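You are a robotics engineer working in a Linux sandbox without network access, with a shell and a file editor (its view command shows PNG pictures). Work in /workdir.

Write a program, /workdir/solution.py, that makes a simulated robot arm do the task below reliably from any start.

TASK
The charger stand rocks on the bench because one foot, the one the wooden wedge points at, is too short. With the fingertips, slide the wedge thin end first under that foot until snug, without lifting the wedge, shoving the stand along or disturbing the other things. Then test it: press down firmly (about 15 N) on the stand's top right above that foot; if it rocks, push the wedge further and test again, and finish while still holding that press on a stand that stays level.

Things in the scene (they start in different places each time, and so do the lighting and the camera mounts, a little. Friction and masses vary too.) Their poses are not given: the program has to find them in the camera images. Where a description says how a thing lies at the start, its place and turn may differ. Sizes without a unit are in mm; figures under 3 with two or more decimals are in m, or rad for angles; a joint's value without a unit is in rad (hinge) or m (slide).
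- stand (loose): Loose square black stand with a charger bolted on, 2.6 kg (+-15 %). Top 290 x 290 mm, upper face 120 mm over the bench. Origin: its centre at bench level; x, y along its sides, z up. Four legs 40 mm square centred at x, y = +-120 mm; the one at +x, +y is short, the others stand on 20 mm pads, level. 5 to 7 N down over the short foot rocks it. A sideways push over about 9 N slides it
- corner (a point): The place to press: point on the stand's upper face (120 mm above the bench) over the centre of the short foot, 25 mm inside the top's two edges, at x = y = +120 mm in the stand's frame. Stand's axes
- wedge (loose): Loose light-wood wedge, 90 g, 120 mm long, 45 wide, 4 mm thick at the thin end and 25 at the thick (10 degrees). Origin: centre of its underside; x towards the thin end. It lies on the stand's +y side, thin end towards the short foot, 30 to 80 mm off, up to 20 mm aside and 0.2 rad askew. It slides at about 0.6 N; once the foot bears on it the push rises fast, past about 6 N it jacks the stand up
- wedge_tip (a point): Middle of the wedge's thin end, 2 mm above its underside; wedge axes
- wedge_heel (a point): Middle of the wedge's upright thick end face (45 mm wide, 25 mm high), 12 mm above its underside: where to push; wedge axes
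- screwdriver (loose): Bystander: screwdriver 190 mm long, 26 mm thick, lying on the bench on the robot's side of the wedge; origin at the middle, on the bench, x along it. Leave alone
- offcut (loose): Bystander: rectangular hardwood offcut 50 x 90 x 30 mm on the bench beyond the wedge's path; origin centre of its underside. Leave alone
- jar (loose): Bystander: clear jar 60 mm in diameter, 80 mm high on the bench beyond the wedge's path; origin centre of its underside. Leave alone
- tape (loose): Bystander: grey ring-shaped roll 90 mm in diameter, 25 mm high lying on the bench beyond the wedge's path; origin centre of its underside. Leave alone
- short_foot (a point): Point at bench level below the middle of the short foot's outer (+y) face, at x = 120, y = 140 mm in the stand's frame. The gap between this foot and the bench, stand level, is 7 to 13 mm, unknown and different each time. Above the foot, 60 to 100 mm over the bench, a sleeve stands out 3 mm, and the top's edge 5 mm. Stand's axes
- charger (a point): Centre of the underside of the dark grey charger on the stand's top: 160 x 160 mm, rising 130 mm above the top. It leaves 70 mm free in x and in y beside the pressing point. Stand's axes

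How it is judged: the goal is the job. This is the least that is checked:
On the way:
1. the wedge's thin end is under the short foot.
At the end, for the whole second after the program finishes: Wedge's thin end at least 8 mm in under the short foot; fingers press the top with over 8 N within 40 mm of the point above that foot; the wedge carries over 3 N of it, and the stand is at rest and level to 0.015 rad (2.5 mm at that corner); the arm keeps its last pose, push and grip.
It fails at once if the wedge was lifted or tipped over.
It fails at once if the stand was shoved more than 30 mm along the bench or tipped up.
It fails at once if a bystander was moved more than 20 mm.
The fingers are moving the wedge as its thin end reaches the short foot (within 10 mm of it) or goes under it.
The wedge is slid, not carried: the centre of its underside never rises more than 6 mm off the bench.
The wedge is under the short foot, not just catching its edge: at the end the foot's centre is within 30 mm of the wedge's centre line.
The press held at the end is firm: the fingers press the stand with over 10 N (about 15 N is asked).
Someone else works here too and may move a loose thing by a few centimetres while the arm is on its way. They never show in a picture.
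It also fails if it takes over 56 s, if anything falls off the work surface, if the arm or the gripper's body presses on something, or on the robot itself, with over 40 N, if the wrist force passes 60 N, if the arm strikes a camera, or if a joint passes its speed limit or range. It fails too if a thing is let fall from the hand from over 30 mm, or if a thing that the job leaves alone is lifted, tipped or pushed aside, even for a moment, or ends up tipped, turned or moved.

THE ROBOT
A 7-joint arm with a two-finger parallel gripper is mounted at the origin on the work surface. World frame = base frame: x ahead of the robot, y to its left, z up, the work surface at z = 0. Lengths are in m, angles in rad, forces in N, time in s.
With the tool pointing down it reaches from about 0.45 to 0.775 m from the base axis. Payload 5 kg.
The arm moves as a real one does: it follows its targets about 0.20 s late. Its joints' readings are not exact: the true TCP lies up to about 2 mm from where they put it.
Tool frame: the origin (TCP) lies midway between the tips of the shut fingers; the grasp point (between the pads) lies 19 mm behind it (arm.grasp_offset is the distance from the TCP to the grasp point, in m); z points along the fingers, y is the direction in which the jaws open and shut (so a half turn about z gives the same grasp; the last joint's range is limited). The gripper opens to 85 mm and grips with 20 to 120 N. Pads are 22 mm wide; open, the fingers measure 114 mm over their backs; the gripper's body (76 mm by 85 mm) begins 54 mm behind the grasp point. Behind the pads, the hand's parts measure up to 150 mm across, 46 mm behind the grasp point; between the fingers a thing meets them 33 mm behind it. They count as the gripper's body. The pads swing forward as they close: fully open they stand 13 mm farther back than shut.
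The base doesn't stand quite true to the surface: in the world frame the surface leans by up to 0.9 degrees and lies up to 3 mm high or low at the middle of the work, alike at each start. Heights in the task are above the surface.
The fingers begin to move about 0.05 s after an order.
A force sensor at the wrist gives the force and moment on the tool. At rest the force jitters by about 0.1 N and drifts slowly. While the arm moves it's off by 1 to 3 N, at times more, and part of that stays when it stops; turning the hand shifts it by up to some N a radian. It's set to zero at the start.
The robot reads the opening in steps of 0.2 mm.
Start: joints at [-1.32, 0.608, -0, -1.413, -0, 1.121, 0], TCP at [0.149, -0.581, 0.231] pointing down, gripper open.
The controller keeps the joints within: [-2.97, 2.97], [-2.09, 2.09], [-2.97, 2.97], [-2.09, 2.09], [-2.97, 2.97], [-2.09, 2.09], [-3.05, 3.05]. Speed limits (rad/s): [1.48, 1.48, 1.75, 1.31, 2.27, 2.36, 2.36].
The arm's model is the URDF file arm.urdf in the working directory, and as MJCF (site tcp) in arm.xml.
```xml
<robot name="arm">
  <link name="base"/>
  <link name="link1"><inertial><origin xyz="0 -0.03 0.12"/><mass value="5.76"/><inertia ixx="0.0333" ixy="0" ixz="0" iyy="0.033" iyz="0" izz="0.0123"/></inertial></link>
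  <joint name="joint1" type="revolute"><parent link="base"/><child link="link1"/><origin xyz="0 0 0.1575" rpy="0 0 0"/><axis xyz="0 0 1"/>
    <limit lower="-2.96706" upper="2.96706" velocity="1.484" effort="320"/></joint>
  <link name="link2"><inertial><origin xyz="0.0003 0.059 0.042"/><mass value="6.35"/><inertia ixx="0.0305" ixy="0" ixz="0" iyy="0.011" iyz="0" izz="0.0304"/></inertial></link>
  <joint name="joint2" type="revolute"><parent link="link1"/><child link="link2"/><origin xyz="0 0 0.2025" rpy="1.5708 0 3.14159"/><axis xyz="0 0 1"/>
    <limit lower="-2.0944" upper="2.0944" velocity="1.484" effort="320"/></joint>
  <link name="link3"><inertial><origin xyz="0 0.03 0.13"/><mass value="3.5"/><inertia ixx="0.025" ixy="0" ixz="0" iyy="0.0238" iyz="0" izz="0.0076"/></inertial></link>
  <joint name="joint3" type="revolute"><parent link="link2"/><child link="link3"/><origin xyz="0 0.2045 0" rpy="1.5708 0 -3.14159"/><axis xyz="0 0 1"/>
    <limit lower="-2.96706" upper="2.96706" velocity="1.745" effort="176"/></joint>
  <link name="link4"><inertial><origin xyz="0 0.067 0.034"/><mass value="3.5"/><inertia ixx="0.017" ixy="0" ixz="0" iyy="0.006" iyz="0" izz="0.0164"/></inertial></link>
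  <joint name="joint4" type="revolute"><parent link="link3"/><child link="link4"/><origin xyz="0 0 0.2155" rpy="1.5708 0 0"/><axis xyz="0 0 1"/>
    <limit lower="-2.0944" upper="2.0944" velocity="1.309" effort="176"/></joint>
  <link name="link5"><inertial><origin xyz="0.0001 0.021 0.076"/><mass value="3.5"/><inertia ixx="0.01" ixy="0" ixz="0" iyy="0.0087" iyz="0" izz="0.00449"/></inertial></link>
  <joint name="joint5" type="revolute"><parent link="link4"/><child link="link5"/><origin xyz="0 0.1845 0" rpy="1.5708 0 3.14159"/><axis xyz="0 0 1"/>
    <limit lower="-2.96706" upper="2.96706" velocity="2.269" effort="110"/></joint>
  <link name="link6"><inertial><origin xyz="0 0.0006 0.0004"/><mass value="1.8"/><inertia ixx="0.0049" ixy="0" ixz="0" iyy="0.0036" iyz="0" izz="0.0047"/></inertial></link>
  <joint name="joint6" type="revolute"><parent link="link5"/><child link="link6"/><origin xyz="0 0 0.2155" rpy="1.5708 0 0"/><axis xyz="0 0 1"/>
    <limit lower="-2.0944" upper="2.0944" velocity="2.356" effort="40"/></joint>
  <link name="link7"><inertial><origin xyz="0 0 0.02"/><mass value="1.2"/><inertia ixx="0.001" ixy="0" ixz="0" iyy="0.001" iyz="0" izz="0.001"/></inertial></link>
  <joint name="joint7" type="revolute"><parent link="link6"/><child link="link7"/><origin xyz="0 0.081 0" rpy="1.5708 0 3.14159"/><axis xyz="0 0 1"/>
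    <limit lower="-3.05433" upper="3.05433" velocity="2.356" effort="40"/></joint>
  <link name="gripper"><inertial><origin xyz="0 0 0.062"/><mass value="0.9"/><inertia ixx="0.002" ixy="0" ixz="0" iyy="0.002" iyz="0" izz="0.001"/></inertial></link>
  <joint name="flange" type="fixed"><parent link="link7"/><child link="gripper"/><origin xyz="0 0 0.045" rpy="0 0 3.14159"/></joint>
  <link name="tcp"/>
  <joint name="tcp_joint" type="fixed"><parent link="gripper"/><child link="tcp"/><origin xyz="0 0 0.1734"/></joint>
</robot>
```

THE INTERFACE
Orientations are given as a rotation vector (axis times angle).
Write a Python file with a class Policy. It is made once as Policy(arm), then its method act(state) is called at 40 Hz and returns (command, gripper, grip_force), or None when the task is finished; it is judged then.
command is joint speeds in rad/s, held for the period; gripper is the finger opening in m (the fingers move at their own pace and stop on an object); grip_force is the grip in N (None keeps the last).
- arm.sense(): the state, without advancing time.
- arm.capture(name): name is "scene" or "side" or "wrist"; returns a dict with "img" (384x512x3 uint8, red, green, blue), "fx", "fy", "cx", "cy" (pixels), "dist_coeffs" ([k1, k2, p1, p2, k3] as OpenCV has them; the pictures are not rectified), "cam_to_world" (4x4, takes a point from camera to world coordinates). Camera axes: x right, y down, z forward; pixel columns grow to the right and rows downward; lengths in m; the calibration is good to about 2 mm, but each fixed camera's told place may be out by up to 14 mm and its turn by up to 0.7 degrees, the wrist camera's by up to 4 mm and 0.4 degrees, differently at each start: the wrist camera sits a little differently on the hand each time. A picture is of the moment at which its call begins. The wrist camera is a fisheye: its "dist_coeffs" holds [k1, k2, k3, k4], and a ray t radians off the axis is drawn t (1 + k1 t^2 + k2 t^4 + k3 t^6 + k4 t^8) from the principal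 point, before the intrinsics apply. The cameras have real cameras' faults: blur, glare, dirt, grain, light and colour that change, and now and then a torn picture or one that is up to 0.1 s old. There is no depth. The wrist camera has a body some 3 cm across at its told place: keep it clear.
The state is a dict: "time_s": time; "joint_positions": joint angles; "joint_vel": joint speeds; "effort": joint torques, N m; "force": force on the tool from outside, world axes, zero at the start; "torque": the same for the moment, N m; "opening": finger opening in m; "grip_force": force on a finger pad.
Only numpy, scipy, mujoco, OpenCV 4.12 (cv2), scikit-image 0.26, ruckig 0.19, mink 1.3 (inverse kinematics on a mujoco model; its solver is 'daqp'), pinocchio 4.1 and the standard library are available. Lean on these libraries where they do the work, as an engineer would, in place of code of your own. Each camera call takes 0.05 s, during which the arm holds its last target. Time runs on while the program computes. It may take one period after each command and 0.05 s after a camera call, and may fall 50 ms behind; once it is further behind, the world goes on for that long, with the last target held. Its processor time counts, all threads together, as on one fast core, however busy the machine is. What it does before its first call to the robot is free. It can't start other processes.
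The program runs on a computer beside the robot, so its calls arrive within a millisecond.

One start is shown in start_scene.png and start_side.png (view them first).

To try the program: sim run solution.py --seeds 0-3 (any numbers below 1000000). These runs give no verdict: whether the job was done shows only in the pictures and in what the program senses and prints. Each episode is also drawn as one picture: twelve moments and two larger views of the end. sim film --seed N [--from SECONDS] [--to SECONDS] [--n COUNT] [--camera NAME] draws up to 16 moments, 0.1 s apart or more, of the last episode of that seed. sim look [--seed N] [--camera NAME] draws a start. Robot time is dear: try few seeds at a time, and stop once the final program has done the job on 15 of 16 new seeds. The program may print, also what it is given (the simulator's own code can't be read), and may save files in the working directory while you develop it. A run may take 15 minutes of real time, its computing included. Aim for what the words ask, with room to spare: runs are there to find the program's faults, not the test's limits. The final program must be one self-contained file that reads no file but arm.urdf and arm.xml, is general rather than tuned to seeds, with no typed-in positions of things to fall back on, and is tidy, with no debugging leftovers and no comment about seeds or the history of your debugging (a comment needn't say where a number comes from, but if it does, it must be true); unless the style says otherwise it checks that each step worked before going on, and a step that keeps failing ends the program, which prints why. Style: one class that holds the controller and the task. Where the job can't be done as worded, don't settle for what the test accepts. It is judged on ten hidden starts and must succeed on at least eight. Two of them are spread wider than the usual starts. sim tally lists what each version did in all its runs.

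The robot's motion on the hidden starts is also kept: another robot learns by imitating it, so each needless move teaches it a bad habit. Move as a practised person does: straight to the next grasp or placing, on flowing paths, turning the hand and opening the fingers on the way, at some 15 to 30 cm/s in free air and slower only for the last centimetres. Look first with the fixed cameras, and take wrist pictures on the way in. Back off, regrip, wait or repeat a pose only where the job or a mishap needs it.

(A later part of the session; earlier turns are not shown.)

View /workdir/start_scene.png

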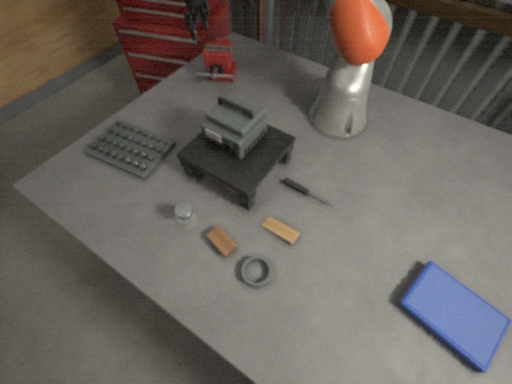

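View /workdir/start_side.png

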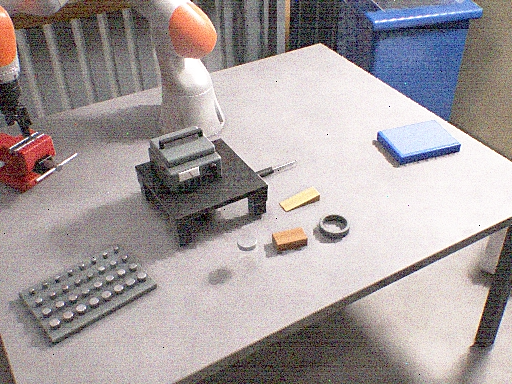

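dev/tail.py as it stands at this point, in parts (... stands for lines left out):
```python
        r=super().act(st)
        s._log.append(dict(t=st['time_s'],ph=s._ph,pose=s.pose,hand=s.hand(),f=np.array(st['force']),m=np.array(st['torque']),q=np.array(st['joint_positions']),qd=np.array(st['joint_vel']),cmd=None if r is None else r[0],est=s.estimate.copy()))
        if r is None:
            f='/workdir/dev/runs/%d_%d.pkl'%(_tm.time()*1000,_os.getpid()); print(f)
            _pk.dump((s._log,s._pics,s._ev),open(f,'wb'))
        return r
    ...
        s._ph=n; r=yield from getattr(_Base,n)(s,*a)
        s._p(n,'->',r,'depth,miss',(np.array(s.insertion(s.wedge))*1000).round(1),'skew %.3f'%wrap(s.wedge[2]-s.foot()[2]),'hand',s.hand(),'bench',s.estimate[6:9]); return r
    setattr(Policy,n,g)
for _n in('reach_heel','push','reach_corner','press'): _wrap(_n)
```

```bash
cd /workdir/dev; python - <<'E'
from ed import *
between('"""Slide a wedge','def heading','''"""Slide a wedge under a stand's short foot until snug, then test the stand with a firm press.

Seeing: outline models of the stand and the wedge are fitted to the pictures. All fits are solved
together with the cameras' mounting errors, so the wrist camera's view of the black stand corrects
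the fixed cameras, which still see the pale wedge when glare hides it from the wrist camera.

Doing: two fingertips push the wedge's heel along an arc that aims it at the foot, then on until
the push rises. The press is force controlled; a corner that sinks under it has rocked.

A thing's pose is (x, y, yaw). The hand's pose is (x, y, z, yaw, tilt): its camera side faces along
yaw, and tilt swings the fingertips that way. Units are m, rad, s and N.
"""
from itertools import count, cycle, product

import cv2
import mink
import mujoco
import numpy as np
from scipy.interpolate import BSpline
from scipy.optimize import lsq_linear
from scipy.spatial import ConvexHull
from scipy.spatial.transform import Rotation

DT = 0.025
TIME_LIMIT = 54.0
ATTEMPTS = 4

# The arm.
JOINT_SPEEDS = (1.48, 1.48, 1.75, 1.31, 2.27, 2.36, 2.36)
SHOULDER = np.array([0.0, 0.0, 0.36])
SHOULDER_STIFFNESS = 12000.0    # N m/rad, as felt when pressing down
WRIST_REACH = 0.80              # shoulder to wrist, with the elbow still a little bent
WRIST_TO_TCP = 0.30

# The things, in their own frames.
TOP_HEIGHT = 0.120
CHARGER_HEIGHT = 0.250
CORNER = (0.120, 0.120)
FOOT_FACE = (0.120, 0.140)
WEDGE_HALF = 0.060
WEDGE_SLOPE = 0.175
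WEDGE_CENTROID = 0.046          # from the heel
WEDGE_GYRATION = 0.045          # radius of gyration of its friction on the bench

# The hand.
PUSH_OPENING = 0.016            # two fingertips apart on the heel keep the wedge from slewing
STRADDLE_OPENING = 0.070
GUIDE_OPENING = 0.048           # just wider than the wedge, so that it cannot be lifted
GRIP = 60.0
PAD_HALF = 0.011
PAD_CLEARANCE = 0.008           # of the pads' lowest edge over the bench while pushing
PUSH_TILT = 0.40                # keeps the hand off the stand and the foot in the camera's view
HEEL_GAP = 0.005                # where the approach ends and the push begins
STEER_OFFSET = 0.012            # how far off centre the fingertips can be asked to bear
UP = np.array([0, 0, 1, 0, 0])

# Speeds and acceleration.
FREE_SPEED = 0.30
SLIDE_SPEED = 0.06
FEEL_SPEED = 0.016
TOUCH_SPEED = 0.006
ACCELERATION = 0.6

# Depths of the thin end under the foot.
FEEL_DEPTH = 0.008              # slow from here on
LEAST_DEPTH = 0.012
AIM_DEPTH = 0.018               # about where the lowest foot begins to bear
STEER_DEPTH = 0.035             # straight from here on
MOST_DEPTH = 0.066              # past where the highest foot bears

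# How far the wedge's centre line may miss the foot's centre.
PLANNED_MISS = 0.015
MOST_MISS = 0.025

# Forces.
SNUG_FORCE = 2.0                # rise over the sliding push
BUMP_FORCE = 8.0
TOUCH_FORCE = 2.0
PRESS_FORCE = 15.0
ROCK_SINK = 0.0008              # a corner that sinks more than this under the press has rocked

# The estimate: both poses, the bench's height and slopes, each camera's shift and turn, and last
# the age of the picture being fitted. SPREAD holds the standard deviations of their priors.
SLOTS = {"stand": np.r_[0:3], "wedge": np.r_[3:6], "bench": np.r_[6:9],
         "scene": np.r_[9:15], "side": np.r_[15:21], "wrist": np.r_[21:27], "age": np.r_[27:28]}
SPREAD = np.r_[[1.0] * 6, 0.002, 0.005, 0.005, ([0.008] * 3 + [0.007] * 3) * 2,
               [0.0025] * 3, [0.004] * 3, 0.05]
BENCH_MIDDLE = np.array([0.6, 0.0])
CONTRAST = {"stand": 0.18, "wedge": 0.08}       # of a clear edge, in the thing's feature image
CLEAR_MATCH = 0.45
DISAGREEMENT = 16.0             # chi-square past which pieces of evidence conflict
MOVED_SHIFT = 0.008
PICTURE_PERIODS = 8


''')
import ed; ed.s=ed.s.replace("MOVED_MISFIT","DISAGREEMENT")
rep('''    for wedge in wooden_pieces(view):
        yaw = wrap(wedge[2] + np.pi / 2)
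        foot = to_world(wedge, (WEDGE_HALF + 0.055, 0))
        estimate = np.zeros(len(SPREAD))
        estimate[:6] = np.r_[to_world(np.r_[foot, yaw], np.negative(FOOT_FACE)), yaw, wedge]
        estimate, _ = search(view, estimate, "stand", 0.08, 0.32)
''','''    for wedge in wooden_pieces(view):
        guesses = []
        for skew in (-0.25, 0.0, 0.25):
            yaw = wrap(wedge[2] + skew + np.pi / 2)
            centre = to_world(np.r_[wedge[:2], yaw], np.negative(FOOT_FACE) - (0, WEDGE_HALF + 0.055))
            estimate = np.r_[centre, yaw, wedge, np.zeros(len(SPREAD) - 6)]
            guesses.append(search(view, estimate, "stand", 0.07, 0.12))
        estimate, _ = max(guesses, key=lambda guess: guess[1])
''')
between("    lead = 2 * WEDGE_HALF","    slip = np.array",'''    travel = max(AIM_DEPTH - along - (2 * WEDGE_HALF - WEDGE_CENTROID), 0.025)
    span = max(0.01 - along, travel)
''')
rep("tolerances = np.array([0.005, 0.1, 0.5])","tolerances = np.array([0.004, 0.12, 0.5])")
rep('''def hand_rotation(yaw''','''def steered(wedge, foot, stride):
    """The wedge's pose after it has been pushed on by stride, steering for the foot."""
    slip, curvature = steering(wedge, foot)
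    step = stride * np.array([1, slip + curvature * (WEDGE_HALF - WEDGE_CENTROID)])
    return np.r_[to_world(wedge, step), wedge[2] + stride * curvature]


def hand_rotation(yaw''')
rep('''def block(x, y''','''def compose(pose, relative):
    return np.r_[to_world(pose, relative[:2]), pose[2] + relative[2]]


def relative(pose, other):
    return np.r_[to_local(pose, other[:2]), wrap(other[2] - pose[2])]


def planar(hand):
    return hand[[0, 1, 3]]


def block(x, y''')
ed.s=ed.s.replace("def compose(pose, relative):\n    return np.r_[to_world(pose, relative[:2]), pose[2] + relative[2]]","def compose(pose, offset):\n    return np.r_[to_world(pose, offset[:2]), pose[2] + offset[2]]")
between("class Policy:","",'''class Policy:
    """The task is a generator that yields one joint-speed command per control period.

    A step that finds it has not worked raises RuntimeError with the reason.
    """

    def __init__(self, arm):
        cv2.setNumThreads(1)
        self.arm = arm
        model = mujoco.MjModel.from_xml_path("arm.xml")
        self.target = mink.Configuration(model)
        self.sensed = mink.Configuration(model)
        self.hand_task = mink.FrameTask("tcp", "site", position_cost=1.0, orientation_cost=0.3)
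        self.elbow_task = mink.PostureTask(model, cost=[1e-4, 1e-4, 3e-3, 1e-4, 1e-4, 1e-4, 1e-4])
        self.elbow_task.set_target(np.zeros(7))
        speeds = {f"joint{i + 1}": 0.85 * speed for i, speed in enumerate(JOINT_SPEEDS)}
        self.limits = [mink.ConfigurationLimit(model, min_distance_from_limits=0.03),
                       mink.VelocityLimit(model, speeds)]
        self.forces = []
        self.pose = None            # of the hand, as commanded
        self.speed = 0.0
        self.opening = PUSH_OPENING
        self.estimate = np.zeros(len(SPREAD))
        self.evidence = {}          # by thing: of where it is now
        self.retired = {}           # by thing: of the cameras, from before it moved
        self.task = self.run()

    def act(self, state):
        self.sensed.update(np.array(state["joint_positions"]))
        self.forces.append(np.array(state["force"]))
        if state["time_s"] > TIME_LIMIT:
            print("Stopped: out of time.")
            return None
        command = next(self.task, None)
        return None if command is None else (command, self.opening, GRIP)

    # Seeing

    @property
    def stand(self):
        return self.estimate[SLOTS["stand"]]

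    @property
    def wedge(self):
        return self.estimate[SLOTS["wedge"]]

    @property
    def foot(self):
        """The middle of the short foot's outer face, heading in under the stand."""
        return compose(self.stand, (*FOOT_FACE, -np.pi / 2))

    def depth(self, wedge):
        """How far the thin end is in under the foot."""
        return to_local(self.foot, to_world(wedge, (WEDGE_HALF, 0)))[0]

    def miss(self, wedge):
        """How far the wedge's centre line passes from the foot's centre."""
        return abs(to_local(wedge, to_world(self.stand, CORNER))[1])

    def can_steer(self, wedge, allowed_miss):
        """Whether pushing on the heel alone will bring the wedge well under the foot."""
        if self.depth(wedge) > LEAST_DEPTH:
            return self.miss(wedge) < MOST_MISS
        stride = (AIM_DEPTH - self.depth(wedge)) / 10
        for _ in range(10):
            wedge = steered(wedge, self.foot, stride)
        return self.miss(wedge) < allowed_miss and abs(wrap(wedge[2] - self.foot[2])) < 20 * allowed_miss

    def capture(self, camera):
        state = self.arm.sense()
        view = dict(self.arm.capture(camera), name=camera, twist=np.zeros(6))
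        self.sensed.update(np.array(state["joint_positions"]))
        hand = self.sensed.get_transform_frame_to_world("tcp", "site")
        view["hand"] = hand.rotation().as_matrix(), hand.translation()
        view["features"] = feature_images(view["img"])
        if camera == "wrist":
            mount = mink.SE3.from_matrix(view["cam_to_world"]).inverse() @ hand
            jacobian = self.sensed.get_frame_jacobian("tcp", "site")
            view["twist"] = mount.adjoint() @ jacobian @ state["joint_vel"]
        return view

    def in_view(self, view, thing):
        """Whether enough of the thing can show in this picture to fix its pose."""
        if thing == "wedge":
            points, _ = outline(view, self.estimate, thing)
            return self.depth(self.wedge) < 0 or np.sum(points[:, 0] < 0.001 - WEDGE_HALF) > 4
        tcp = view["hand"][1]
        stands_back = tcp[2] > 0.06 and to_local(self.foot, tcp[:2])[0] < -0.1
        return view["name"] != "wrist" or tcp[2] > 0.2 or stands_back

    def sight(self, view, thing):
        """Evidence of where the thing is in this picture, or None if it does not show clearly."""
        if not self.in_view(view, thing):
            return None
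        shift = 0.03 if view["name"] == "wrist" else 0.07
        guess, score = search(view, self.estimate, thing, shift, {"stand": 0.16, "wedge": 0.4}[thing])
        share, evidence = fit(view, guess, thing)
        return evidence if min(score, share) > CLEAR_MATCH else None

    def known(self, first="stand"):
        """All evidence, weighted, starting with that of the given thing's present place."""
        others = [pieces for thing, pieces in self.evidence.items() if thing != first]
        pieces = sum([*others, *self.retired.values()], self.evidence[first])
        return discount_outliers(pieces, self.estimate)

    def retire(self, thing, skip=0):
        """Forget where the thing was, but keep what all but its last sightings say of the cameras."""
        kept = self.known(thing)[:max(len(self.evidence[thing]) - skip, 0)]
        self.retired[thing] = [eliminate(sum(kept), SLOTS[thing])] if kept else []
        self.evidence[thing] = []

    def has_moved(self, thing, evidence):
        """Whether new evidence fits far better if the thing is no longer where it was."""
        known, own = self.known(thing), len(self.evidence[thing])
        if own == 0:
            return False
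        misfit = combine([*known, evidence], self.estimate)[1]
        freed = eliminate(sum(known[:own]), SLOTS[thing])
        fresh, least = combine([freed, *known[own:], evidence], self.estimate)
        shift = np.linalg.norm((fresh - self.estimate)[SLOTS[thing]] * [1, 1, 0.08])
        return misfit - least > DISAGREEMENT and shift > MOVED_SHIFT

    def note(self, view, thing):
        """Update the estimate from a picture; return whether the thing showed in it."""
        evidence = self.sight(view, thing)
        if evidence is None:
            return False
        if view["name"] != "wrist" and self.has_moved(thing, evidence):
            self.retire(thing, skip=2)      # the last pictures may already show it moved
        self.evidence[thing].append(evidence)
        self.estimate = combine(self.known(), self.estimate)[0]
        return True

    def place_wedge(self, pose):
        """Take it that the fingers have left the wedge here, until a picture says otherwise."""
        self.estimate[SLOTS["wedge"]] = pose
        self.evidence["wedge"] = [pose_evidence("wedge", pose, (0.004, 0.004, 0.06))]

    def look(self, camera):
        """Take a picture and update the estimate; return whether the wedge showed."""
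        view = self.capture(camera)
        self.note(view, "stand")
        return self.note(view, "wedge")

    def survey(self):
        """Find the stand and the wedge afresh with the fixed cameras."""
        for first, second in (("scene", "side"), ("side", "scene")):
            view = self.capture(first)
            estimate, score = find_pair(view)
            if score > CLEAR_MATCH:
                self.estimate, self.evidence, self.retired = estimate, {"stand": [], "wedge": []}, {}
                if self.note(view, "stand") and self.note(view, "wedge"):
                    self.look(second)
                    return
        self.evidence = {}
        raise RuntimeError("the cameras show no wedge pointing at the stand")

    # Moving

    def hand(self):
        """The hand's pose by the joint readings."""
        tcp = self.sensed.get_transform_frame_to_world("tcp", "site")
        x_axis = tcp.rotation().as_matrix()[:, 0]
        return np.r_[tcp.translation(), np.arctan2(x_axis[1], x_axis[0]), np.arcsin(x_axis[2])]

    def force(self, periods=2):
        return np.mean(self.forces[-periods:], axis=0)

    def command(self, pose):
        """Joint speeds that bring the arm's target to this hand pose in one period."""
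        self.pose = pose
        rotation = mink.SO3.from_matrix(hand_rotation(*pose[3:]))
        self.hand_task.set_target(mink.SE3.from_rotation_and_translation(rotation, pose[:3]))
        speeds = mink.solve_ik(self.target, [self.hand_task, self.elbow_task], DT, "daqp",
                               damping=1e-6, limits=self.limits)
        self.target.integrate_inplace(speeds, DT)
        return speeds

    def stride(self, speed):
        """The distance to cover in this period while changing smoothly to the given speed."""
        self.speed += np.clip(speed - self.speed, -2 * ACCELERATION * DT, ACCELERATION * DT)
        return self.speed * DT

    def hold(self, seconds):
        self.speed = 0.0
        for _ in range(round(seconds / DT)):
            yield self.command(self.pose)

    def halt(self):
        """Stop at once: the arm trails its target, so bring the target back to the hand."""
        self.speed = 0.0
        for _ in range(2):
            yield self.command(self.hand())

    def follow(self, plan, speeds, watch=lambda left, period: None):
        """Move along the spline over the poses from plan(), which may change as pictures come in.

        speeds maps lengths left to the speed there. watch(length left, period) is called on the
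        way; it stops the move by returning what is wrong.
        """
        start = self.pose
        points = np.array([start, *plan()])
        drift = np.zeros_like(points)
        knots = np.r_[0, 0, 0, np.linspace(0, 1, len(points) - 2), 1, 1, 1]
        places = np.linspace(0, 1, 200)
        place = 0.0
        for period in count():
            drift += DT * (64 * (np.array([start, *plan()]) - points) - 16 * drift)
            points += DT * drift
            curve = BSpline(knots, points, 3)
            steps = np.diff(curve(places), axis=0) * [1, 1, 1, 0.15, 0.15]
            lengths = np.r_[0, np.cumsum(np.linalg.norm(steps, axis=1))]
            done = np.interp(place, places, lengths)
            left = lengths[-1] - done
            if left < 1e-4:
                return
            jolt = np.linalg.norm(self.force() - np.median(self.forces[-20:], axis=0))
            bumped = period > 20 and left < 0.1 and jolt > BUMP_FORCE
            trouble = "the hand bumped into something" if bumped else watch(left, period)
            if trouble:
                yield from self.halt()
                raise RuntimeError(trouble)
            stride = self.stride(np.interp(left, list(speeds), list(speeds.values())))
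            place = np.interp(done + stride, lengths, places)
            yield self.command(curve(place))

    def on_wedge(self, wedge, along, tilt):
        """The hand's pose at pushing height over the wedge's centre line, along from its heel."""
        xy = to_world(wedge, (along - WEDGE_HALF, 0))
        height = bench_height(self.estimate, xy) + PAD_CLEARANCE + PAD_HALF * np.sin(tilt)
        return np.r_[xy, height, self.pose[3] + wrap(wedge[2] - self.pose[3]), tilt]

    def astride(self, wedge, tilt):
        """The hand's pose with a finger each side of the wedge's centroid; open pads stand back."""
        return self.on_wedge(wedge, WEDGE_CENTROID + 0.003, tilt) - 0.004 * UP

    # The task

    def reach_wedge(self):
        """Come down to the wedge, looking on the way: to its heel, or astride it if it lies too far
        aside to be steered in. Returns whether the fingers are astride it."""
        start = self.pose
        behind = to_world(self.wedge, (-WEDGE_HALF - 0.05, 0))
        tilt = reachable_tilt(np.r_[behind, 0.15], self.wedge[2])
        start_y, end_y = to_local(self.stand, np.array([start[:2], behind]))[:, 1]
        cameras = cycle(("wrist", "scene", "wrist", "side") * 2 + ("scene", "side"))
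        straddle = not self.can_steer(self.wedge, PLANNED_MISS)
        aim, seen = self.wedge, False

        def plan():
            def at(gap, lift):
                return self.on_wedge(self.wedge, -PAD_HALF * np.cos(tilt) - gap, tilt) + lift * UP

            def on_way(share, height):
                pose = start + share * (last[0] - start)
                return pose + (height - pose[2]) * UP

            if straddle:
                last = [self.astride(self.wedge, tilt) + lift * UP for lift in (0.045, 0.03, 0.015, 0)]
            else:
                last = [at(0.04, 0.03), at(0.033, 0), at(0.016, 0), at(HEEL_GAP, 0)]
            if start_y > 0.08:
                clear = start[2] + (0.05 if start_y < 0.17 else 0.04)
                return [on_way(0, clear), on_way(0.5, clear), on_way(1, clear), *last]
            clear = CHARGER_HEIGHT + 0.09
            past = np.clip((0.13 - start_y) / (end_y - start_y), 0.5, 0.9)
            return [on_way(0.1, clear), on_way(0.4, clear), on_way(past, clear), on_way(1, 0.28), *last]

        def watch(left, period):
            nonlocal aim, seen, straddle
            if self.pose[2] > 0.04:
                self.opening = STRADDLE_OPENING if straddle else PUSH_OPENING
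            if left > 0.3 or period % PICTURE_PERIODS:
                return None
            seen |= self.look(next(cameras))
            if left > 0.12:
                aim = self.wedge
                straddle = straddle or not self.can_steer(aim, PLANNED_MISS)
            elif not seen and period > 4 * PICTURE_PERIODS:
                self.evidence = {}
                return "the wedge is not where it was"
            elif np.linalg.norm((self.wedge - aim) * [1, 1, 0.05]) > 0.014:
                return "the wedge keeps being moved"
            return None

        end_speed = SLIDE_SPEED if self.depth(self.wedge) < -0.01 and not straddle else FEEL_SPEED
        speeds = {0: end_speed, 0.04: 0.07, 0.12: 0.15, 0.3: 0.2, 0.45: FREE_SPEED}
        yield from self.follow(plan, speeds, watch)
        return straddle

    def line_up(self):
        """Guide the wedge sideways between the open fingertips onto the foot's axis."""
        goal = compose(self.foot, (to_local(self.foot, self.wedge[:2])[0], 0, 0))
        start, end = self.pose, self.astride(goal, self.pose[4])
        self.retire("wedge")
        self.opening = GUIDE_OPENING
        yield from self.hold(0.2)
        yield from self.follow(lambda: np.linspace(start, end, 4)[1:], {0: 0.01, 0.02: SLIDE_SPEED})
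        yield from self.hold(0.2)
        self.place_wedge(goal)
        self.opening = STRADDLE_OPENING

    def push(self, least_depth):
        """Steer the wedge in under the foot until the push rises."""
        nose = WEDGE_HALF + PAD_HALF * np.cos(self.pose[4])
        lying = self.wedge
        held = relative(planar(self.pose), lying)       # the wedge's pose from the hand
        self.retire("wedge")
        cameras = cycle(("wrist", "scene", "wrist", "side"))
        pushes, strays = [], 0
        for period in count(1):
            wedge = compose(planar(self.pose), held)
            depth = self.depth(wedge)
            trailing = compose(planar(self.hand()), held)
            actual = max(lying, trailing, key=self.depth)
            self.estimate[SLOTS["wedge"]] = actual

            pushes.append(-self.forces[-1][:2] @ heading(self.pose[3]))
            rise = np.mean(pushes[-2:]) - np.median(pushes[-40:])
            snug = rise > (SNUG_FORCE if self.depth(actual) > least_depth else BUMP_FORCE)
            if snug or strays > 1 or self.depth(actual) > MOST_DEPTH:
                self.place_wedge(actual)
                yield from self.halt()
                if strays > 1:
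                    raise RuntimeError("the wedge slips off the fingertips")
                return

            if depth < -0.006 and period % PICTURE_PERIODS == 0:
                view = self.capture(next(cameras))
                if view["name"] != "wrist":
                    self.note(view, "stand")
                evidence = self.sight(view, "wedge")
                if evidence is not None:
                    found = combine([*self.known(), evidence], self.estimate)[0][SLOTS["wedge"]]
                    error = relative(actual, found)
                    strays = strays + 1 if np.hypot(*error[:2]) > 0.015 else 0
                    if not strays:
                        held[1:] += 0.5 * error[1:]
                        wedge = compose(planar(self.pose), held)

            stride = self.stride(np.clip(FEEL_SPEED + 2 * (FEEL_DEPTH - depth), FEEL_SPEED, SLIDE_SPEED))
            if held[0] > nose:
                held[0] -= stride
            elif depth < STEER_DEPTH:
                wedge = steered(wedge, self.foot, stride)
            else:
                wedge = compose(wedge, (stride, 0, 0))
            x, y, yaw = compose(wedge, relative(held, np.zeros(3)))
            climb = bench_height(self.estimate, (x, y)) - bench_height(self.estimate, self.pose[:2])
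            yield self.command(np.array([x, y, self.pose[2] + climb, yaw, self.pose[4]]))

    def reach_corner(self):
        """Rise from the heel to just above the corner, checking the wedge's place on the way."""
        start = self.pose
        back = np.r_[-heading(start[3]), 0, 0, 0]
        pictures = {16: "side", 36: "scene"}

        def plan():
            xy = to_world(self.stand, CORNER)
            yaw = start[3] + wrap(self.foot[2] - start[3])
            corner = np.r_[xy, bench_height(self.estimate, xy) + TOP_HEIGHT, yaw, 0]
            above = np.r_[start[:2], corner[2] + 0.04, (start[3:] + corner[3:]) / 2]
            return [start + 0.008 * back + 0.002 * UP, start + 0.012 * back + 0.04 * UP, above,
                    corner + 0.045 * UP, corner + 0.028 * UP, corner + 0.015 * UP]

        def watch(left, period):
            if period in pictures:
                self.look(pictures[period])
            if period == max(pictures) and (self.depth(self.wedge) < 0.008 or self.miss(self.wedge) > MOST_MISS):
                return "the wedge is not under the foot"
            return None

        yield from self.follow(plan, {0: 0.04, 0.06: 0.18}, watch)

    def press(self):
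        """Press on the corner with a steady force; return how far it sank under the load."""
        top = bench_height(self.estimate, self.pose[:2]) + TOP_HEIGHT
        while True:
            zero = np.median(self.forces[-16:], axis=0)
            if self.force(1)[2] - zero[2] > TOUCH_FORCE:
                break
            if self.pose[2] < top - 0.015:
                raise RuntimeError("the fingers do not meet the stand's top")
            stride = self.stride(TOUCH_SPEED + 4 * max(self.pose[2] - top - 0.006, 0))
            yield self.command(self.pose - stride * UP)

        # The servo is a spring: a target kept a little below the hand gives a steady force.
        self.speed = 0.0
        compliance = self.pose[:2] @ self.pose[:2] / SHOULDER_STIFFNESS
        asked, touched, steady = PRESS_FORCE, self.hand()[2], 0.0
        for time in np.arange(0, 6, DT):
            height = self.hand()[2]
            force = self.force() - zero
            if force[2] < TOUCH_FORCE:
                touched = height
            steady = steady + DT if abs(force[2] - PRESS_FORCE) < 1.0 else 0.0
            if steady > 0.6:
                return touched - height
            if time > 0.3:
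                asked = np.clip(asked + 1.3 * DT * (PRESS_FORCE - force[2]), 0, 1.5 * PRESS_FORCE)
            sideways = self.pose[:2] + 3 * DT * compliance * force[:2]      # yield, so as not to shove
            yield self.command(np.r_[sideways, height - asked * compliance, self.pose[3:]])
        raise RuntimeError("the press does not settle")

    def run(self):
        self.target.update(self.sensed.q)
        self.pose = self.hand()
        least_depth = LEAST_DEPTH
        for attempt in range(1, ATTEMPTS + 1):
            try:
                if not self.evidence:
                    self.survey()
                if (yield from self.reach_wedge()):
                    yield from self.line_up()
                    if (yield from self.reach_wedge()):
                        raise RuntimeError("the wedge does not stay lined up")
                yield from self.push(least_depth)
                yield from self.reach_corner()
                sink = yield from self.press()
                depth = self.depth(self.wedge)
                if sink > ROCK_SINK:
                    least_depth = depth + 0.5 * sink / WEDGE_SLOPE
                    raise RuntimeError(f"the stand rocks by {1000 * sink:.1f} mm")
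                print(f"Done: the wedge is {1000 * depth:.0f} mm in; the corner gave {1000 * sink:.1f} mm.")
                return
            except RuntimeError as trouble:
                print(f"{'Stopped' if attempt == ATTEMPTS else 'Trying again'}: {trouble}.")
''')
save()
E
cat > tail.py <<'E'


import pickle as _pk, os as _os, time as _tm
np.set_printoptions(precision=4, suppress=True, linewidth=200)
_Base = Policy; _sc=[0,0]; _search=search; _fit=fit
def search(*a):
    r=_search(*a); _sc[0]=r[1]; return r
def fit(*a):
    r=_fit(*a); _sc[1]=r[0]; return r
class Policy(_Base):
    def __init__(s, arm):
        super().__init__(arm); s._log=[]; s._pics=[]; s._ph='start'; s._ev=[]
    def _p(s,*a): s._ev.append('%.2f '%s.state['time_s']+' '.join(str(x) for x in a))
    def act(s, st):
        s.state=st; r=super().act(st)
        s._log.append(dict(t=st['time_s'],ph=s._ph,pose=s.pose,hand=s.hand(),f=np.array(st['force']),op=st['opening'],q=np.array(st['joint_positions']),qd=np.array(st['joint_vel']),cmd=None if r is None else r[0],est=s.estimate.copy()))
        if r is None:
            f='/workdir/dev/runs/%d_%d.pkl'%(_tm.time()*1000,_os.getpid()); print(f)
            _pk.dump((s._log,s._pics,s._ev),open(f,'wb'))
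        return r
    def capture(s,c):
        st=s.arm.sense(); v=super().capture(c); s._pics.append(dict({k:x for k,x in v.items() if k!='features'},st=st,ph=s._ph,est=s.estimate.copy())); return v
    def sight(s,v,th):
        _sc[:]=[-1,-1]; e=super().sight(v,th)
        o=''
        if e is not None:
            k=s.known(th); n=len(s.evidence[th])
            x=combine([e,*k[n:]]+([eliminate(sum(k[:n]),SLOTS[th])] if n else []),s.estimate)[0][SLOTS[th]]
            o='%s d %s'%(x,((x-s.estimate[SLOTS[th]])*1000).round(1))
            if s._ph=='push' and th=='wedge': o+=' held %s'%(relative(planar(s.hand()),x)*1000).round(1)
        s._p('   ',v['name'],th,'z %.3f'%v['hand'][1][2],'%.2f %.2f'%tuple(_sc),o or 'MISS'); return e
    def retire(s,th,skip=0):
        if skip: s._p('MOVED',th)
        super().retire(th,skip)
def _wrap(n):
    def g(s,*a):
        s._ph=n; r='FAIL'
        try: r=yield from getattr(_Base,n)(s,*a)
        finally: s._p(n,'->',r,'depth %.1f miss %.1f'%(1e3*s.depth(s.wedge),1e3*s.miss(s.wedge)),'skew %.3f'%wrap(s.wedge[2]-s.foot[2]),'hand',s.hand())
        return r
    setattr(Policy,n,g)
for _n in('reach_wedge','line_up','push','reach_corner','press'): _wrap(_n)
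E
cat > t_move.py <<'E'


# test: the robot itself displaces the wedge, goes back up, and then runs the task with the old belief
_P2=Policy
class Policy(_P2):
    def run(s):
        s.target.update(s.sensed.q); s.pose=s.hand(); home=s.pose.copy()
        s.survey(); old=(s.estimate.copy(),{k:list(v) for k,v in s.evidence.items()})
        s.can_steer=lambda *a:False
        yield from s.reach_wedge(); del s.can_steer
        side=np.sign(to_local(s.foot,s.wedge[:2])[1])
        a=s.pose; b=s.astride(compose(s.wedge,(0,side*SHIFT,0)),a[4]); s.opening=GUIDE_OPENING
        yield from s.hold(.3); yield from s.follow(lambda:np.linspace(a,b,4)[1:],{0:.01,.02:.06}); yield from s.hold(.3); s.opening=.07
        top=b+.36*UP; top[4]=0; h=home+.13*UP; h[:2]=(.35,-.4)
        yield from s.follow(lambda:[b+.1*UP,top,top,h],{0:.02,.1:.3}); yield from s.hold(.4)
        s.estimate,s.evidence=old; s.retired={}; s._p('--- task')
        yield from super().run()
SHIFT=.035
E
cat > t_rock.py <<'E'


# test: the first push stops early, as after a false force reading
_P2=Policy
class Policy(_P2):
    def push(s,least):
        global MOST_DEPTH
        s._n=getattr(s,'_n',0)+1
        MOST_DEPTH=[0,EARLY,.066,.066,.066][s._n]
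        yield from super().push(least)
EARLY=.022
E
cd ..; sh dev/go.sh 11; python dev/ev.py v 11; sh dev/go.sh 8,10 dev/t_rock.py;  python dev/ev.py s 8 10; sh dev/go.sh 7,9 dev/t_move.py; python dev/ev.py s 7 9; python dev/pl.py 11 8 10 7 9
```

View /workdir/dev/o.png

```text
seed 11: ran (15.71 s, 0.08 s of it while the program computed)
  peaks : {'wrist_N': 14.47, 'joint_speed': 0.51}
    Done: the wedge is 23 mm in; the corner gave 0.2 mm.
seed 11 drawn, picture: /workdir/pics/film_32_11.png
1 run
seed 11
   0.00     scene stand z 0.231 0.83 0.72 [ 0.5002 -0.2519 -0.1083] d [ -6.6  -0.8 -18.9]
   0.00     scene wedge z 0.231 1.00 0.90 [ 0.6614 -0.0324 -1.493 ] d [ -3.3  -6.7 -42.9]
   0.00     side stand z 0.231 0.83 0.66 [ 0.4914 -0.2408 -0.0971] d [-8.6 11.3 11.1]
   0.00     side wedge z 0.231 1.00 0.96 [ 0.6607 -0.029  -1.4989] d [ 2.9 -1.7 -7.8]
   3.38     wrist stand z 0.276 0.94 0.85 [ 0.5039 -0.2408 -0.1015] d [ 7.1  6.6 -0.2]
   3.38     wrist wedge z 0.276 0.90 0.74 [ 0.6651 -0.02   -1.4856] d [2.1 3.7 7.9]
   3.63     scene stand z 0.248 0.80 0.71 [ 0.5013 -0.2417 -0.1157] d [ -0.7   1.1 -13.6]
   3.63     scene wedge z 0.248 1.00 0.92 [ 0.663  -0.0228 -1.4914] d [-0.4  0.3 -1.3]
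   3.88     wrist stand z 0.216 1.00 0.85 [ 0.5039 -0.2391 -0.1176] d [  1.9   3.6 -13.2]
   3.88     wrist wedge z 0.216 0.73 0.63 [ 0.665  -0.0223 -1.4814] d [-0.8 -2.3  9.9]
   4.13     side stand z 0.183 0.82 0.67 [ 0.5025 -0.2396 -0.098 ] d [-1.8  0.3 10. ]
   4.13     side wedge z 0.183 1.00 0.88 [ 0.6658 -0.02   -1.4966] d [-0.1  0.4 -8.8]
   4.38     wrist stand z 0.150 0.98 0.76 [ 0.5047 -0.2404 -0.1155] d [  0.3  -0.5 -10. ]
   4.38     wrist wedge z 0.150 0.76 0.59 [ 0.6665 -0.0242 -1.4794] d [-0.1 -3.9  9.6]
   4.63     scene stand z 0.119 0.75 0.68 [ 0.5036 -0.2421 -0.1112] d [-1.5 -1.5 -3. ]
   4.63     scene wedge z 0.119 1.00 0.93 [ 0.6664 -0.0204 -1.4916] d [-0.4  1.2 -5. ]
   4.88     wrist stand z 0.090 0.78 0.70 [ 0.5078 -0.2375 -0.1003] d [2.9 3.3 8.2]
   4.88     wrist wedge z 0.090 0.76 0.68 [ 0.6672 -0.0199 -1.4844] d [-0.3  1.1  2.8]
   5.13     side stand z 0.066 0.73 0.61 [ 0.5042 -0.2401 -0.1022] d [-1.4 -0.   6.4]
   5.13     side wedge z 0.066 1.00 0.91 [ 0.6675 -0.0206 -1.4994] d [  0.2   0.2 -12.9]
   5.38     scene stand z 0.047 0.73 0.67 [ 0.5043 -0.2409 -0.1083] d [-1.3 -0.8 -0.7]
   5.38     scene wedge z 0.047 1.00 0.97 [ 0.6669 -0.0194 -1.4888] d [-0.4  1.2 -1.6]
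   5.63     side stand z 0.031 0.72 0.60 [ 0.5044 -0.2402 -0.1033] d [-1.1 -0.   4.4]
   5.63     side wedge z 0.031 1.00 0.88 [ 0.6674 -0.0208 -1.4966] d [ 0.2 -0.3 -9.4]
   5.88     wrist stand z 0.018 -1.00 -1.00 MISS
   5.88     wrist wedge z 0.018 1.00 0.96 [ 0.6681 -0.0201 -1.4983] d [  0.8   0.4 -10.7]
   6.13     scene stand z 0.013 0.73 0.67 [ 0.5051 -0.2405 -0.1053] d [-1.1 -0.5  1.7]
   6.13     scene wedge z 0.013 1.00 0.95 [ 0.6675 -0.0197 -1.478 ] d [-0.5  0.5 12.1]
   6.26 reach_wedge -> False depth -37.0 miss 38.9 skew 0.188 hand [ 0.6607  0.0622  0.0118 -1.4883  0.4001]
   6.43     wrist wedge z 0.012 0.98 0.95 [ 0.668  -0.0206 -1.4983] d [-0.  -0.4 -8.6] held [75.4  0.3 -8.9]
   6.68     scene stand z 0.012 0.65 0.56 [ 0.5044 -0.2402 -0.107 ] d [-1.7 -0.1 -0.1]
   6.68     scene wedge z 0.012 1.00 0.97 [ 0.6671 -0.0239 -1.51  ] d [-0.8  2.2 30.3] held [66.9 -0.5 25.5]
   6.93     wrist wedge z 0.012 1.00 0.99 [ 0.667  -0.0359 -1.6121] d [-0.1  2.2 -7.5] held [66.8 -0.3  2.8]
   8.68 push -> None depth 22.1 miss 6.7 skew -0.085 hand [ 0.6692 -0.0104  0.0117 -1.7689  0.3995]
   9.08     side stand z 0.027 0.84 0.69 [ 0.5045 -0.2398 -0.1003] d [-1.3  0.3  6.4]
   9.08     side wedge z 0.027 0.99 0.80 [ 0.6561 -0.0778 -1.7364] d [ 0.5 -0.4 25.7]
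   9.63     scene stand z 0.108 0.76 0.65 [ 0.5026 -0.2398 -0.0986] d [-3.   0.1  7.5]
   9.63     scene wedge z 0.108 -1.00 -1.00 MISS
   10.76 reach_corner -> None depth 22.6 miss 8.3 skew -0.069 hand [ 0.6382 -0.1311  0.1446 -1.6779  0.004 ]
   14.41 press -> 0.0001945287213862834 depth 22.6 miss 8.3 skew -0.069 hand [ 0.6375 -0.1332  0.1232 -1.6767  0.0001]
seed 8: ran (28.5 s)
  peaks : {'wrist_N': 16.24, 'joint_speed': 0.64}
    Trying again: the stand rocks by 3.5 mm.
    Done: the wedge is 47 mm in; the corner gave 0.1 mm.
seed 10: ran (27.98 s, 0.06 s of it while the program computed)
  peaks : {'wrist_N': 16.53, 'joint_speed': 0.61}
    Trying again: the stand rocks by 2.6 mm.
    Done: the wedge is 36 mm in; the corner gave 0.1 mm.
seed 8 drawn, picture: /workdir/pics/film_34_8.png
seed 10 drawn, picture: /workdir/pics/film_34_10.png
2 run
seed 8
   6.58 reach_wedge -> False depth -56.1 miss 24.1 skew -0.151 hand [ 0.5459  0.2771  0.0104 -1.5964  0.4001]
   9.32 push -> None depth 22.1 miss 2.4 skew -0.012 hand [ 0.5467  0.1843  0.0105 -1.4341  0.4   ]
   11.40 reach_corner -> None depth 22.7 miss 1.0 skew 0.058 hand [ 0.564   0.0619  0.1435 -1.4407  0.0038]
   17.23 press -> 0.0034893657294806646 depth 22.7 miss 1.0 skew 0.058 hand [ 0.5656  0.0616  0.1176 -1.4404 -0.0002]
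   21.23 reach_wedge -> False depth 22.8 miss 0.7 skew 0.020 hand [ 0.5425  0.1935  0.0104 -1.4165  0.4   ]
   23.32 push -> None depth 47.2 miss 0.5 skew 0.014 hand [ 0.5487  0.1609  0.0106 -1.4252  0.3995]
   25.30 reach_corner -> None depth 46.6 miss 2.7 skew 0.073 hand [ 0.5636  0.0615  0.1429 -1.4399  0.004 ]
   27.20 press -> 0.00012370783840434663 depth 46.6 miss 2.7 skew 0.073 hand [ 0.5639  0.0597  0.121  -1.4398 -0.    ]
seed 10
   6.46 reach_wedge -> False depth -66.2 miss 18.3 skew -0.029 hand [ 0.5718  0.1812  0.0097 -1.6664  0.4001]
   9.41 push -> None depth 22.3 miss 1.9 skew 0.010 hand [ 0.5738  0.0805  0.0098 -1.6201  0.4   ]
   11.48 reach_corner -> None depth 21.3 miss 1.9 skew 0.029 hand [ 0.5674 -0.0442  0.1435 -1.6331  0.004 ]
   17.16 press -> 0.00258855904657479 depth 21.3 miss 1.9 skew 0.029 hand [ 0.5683 -0.0454  0.1197 -1.6329 -0.    ]
   21.18 reach_wedge -> False depth 19.9 miss 0.7 skew 0.015 hand [ 0.5729  0.0904  0.01   -1.6212  0.4   ]
   22.88 push -> None depth 38.1 miss 0.4 skew 0.010 hand [ 0.5724  0.0641  0.0102 -1.6252  0.3994]
   24.88 reach_corner -> None depth 36.0 miss 2.6 skew 0.075 hand [ 0.567  -0.0447  0.1438 -1.6323  0.0043]
   26.68 press -> 0.00011412942567873285 depth 36.0 miss 2.6 skew 0.075 hand [ 0.5669 -0.0469  0.1222 -1.6321 -0.    ]
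seed 7: ran (30.62 s, 0.05 s of it while the program computed)
  peaks : {'wrist_N': 15.27, 'joint_speed': 0.56}
    Done: the wedge is 29 mm in; the corner gave 0.2 mm.
seed 9: ran (27.7 s)
  peaks : {'wrist_N': 15.26, 'joint_speed': 0.56}
    Done: the wedge is 42 mm in; the corner gave 0.2 mm.
seed 7 drawn, picture: /workdir/pics/film_36_7.png
seed 9 drawn, picture: /workdir/pics/film_36_9.png
2 run
seed 7
   6.95 reach_wedge -> True depth -33.3 miss 29.9 skew 0.136 hand [ 0.6279  0.1607  0.0087 -1.4763  0.4   ]
   13.05 --- task
   15.90 MOVED wedge
   18.55 reach_wedge -> True depth -37.2 miss 63.3 skew 0.154 hand [ 0.6585  0.1633  0.016  -1.4584  0.4   ]
   20.18 line_up -> None depth -36.5 miss 0.0 skew 0.000 hand [ 0.6145  0.1652  0.0067 -1.6107  0.4   ]
   22.55 reach_wedge -> False depth -34.5 miss 9.1 skew 0.080 hand [ 0.6108  0.2358  0.0112 -1.5349  0.4001]
   25.25 push -> None depth 27.7 miss 0.9 skew 0.008 hand [ 0.6142  0.1595  0.0109 -1.6079  0.3993]
   27.30 reach_corner -> None depth 29.3 miss 3.1 skew 0.050 hand [ 0.6091  0.041   0.1433 -1.6144  0.0038]
   29.32 press -> 0.0002209459175523676 depth 29.3 miss 3.1 skew 0.050 hand [ 0.609   0.0389  0.1213 -1.6142 -0.0001]
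seed 9
   6.60 reach_wedge -> True depth -76.7 miss 12.9 skew -0.182 hand [ 0.5926  0.1079  0.0109 -1.6196  0.4   ]
   12.47 --- task
   15.12 MOVED wedge
   17.82 reach_wedge -> False depth -70.8 miss 16.6 skew -0.181 hand [ 0.6244  0.1807  0.0128 -1.6143  0.4   ]
   22.25 push -> None depth 41.3 miss 2.7 skew -0.107 hand [ 0.5971  0.048   0.0124 -1.5775  0.3996]
   24.25 reach_corner -> None depth 42.1 miss 3.2 skew -0.111 hand [ 0.597  -0.0576  0.1446 -1.4382  0.0039]
   26.40 press -> 0.0002324629306588999 depth 42.1 miss 3.2 skew -0.111 hand [ 0.597  -0.0595  0.1223 -1.4365  0.0001]
```

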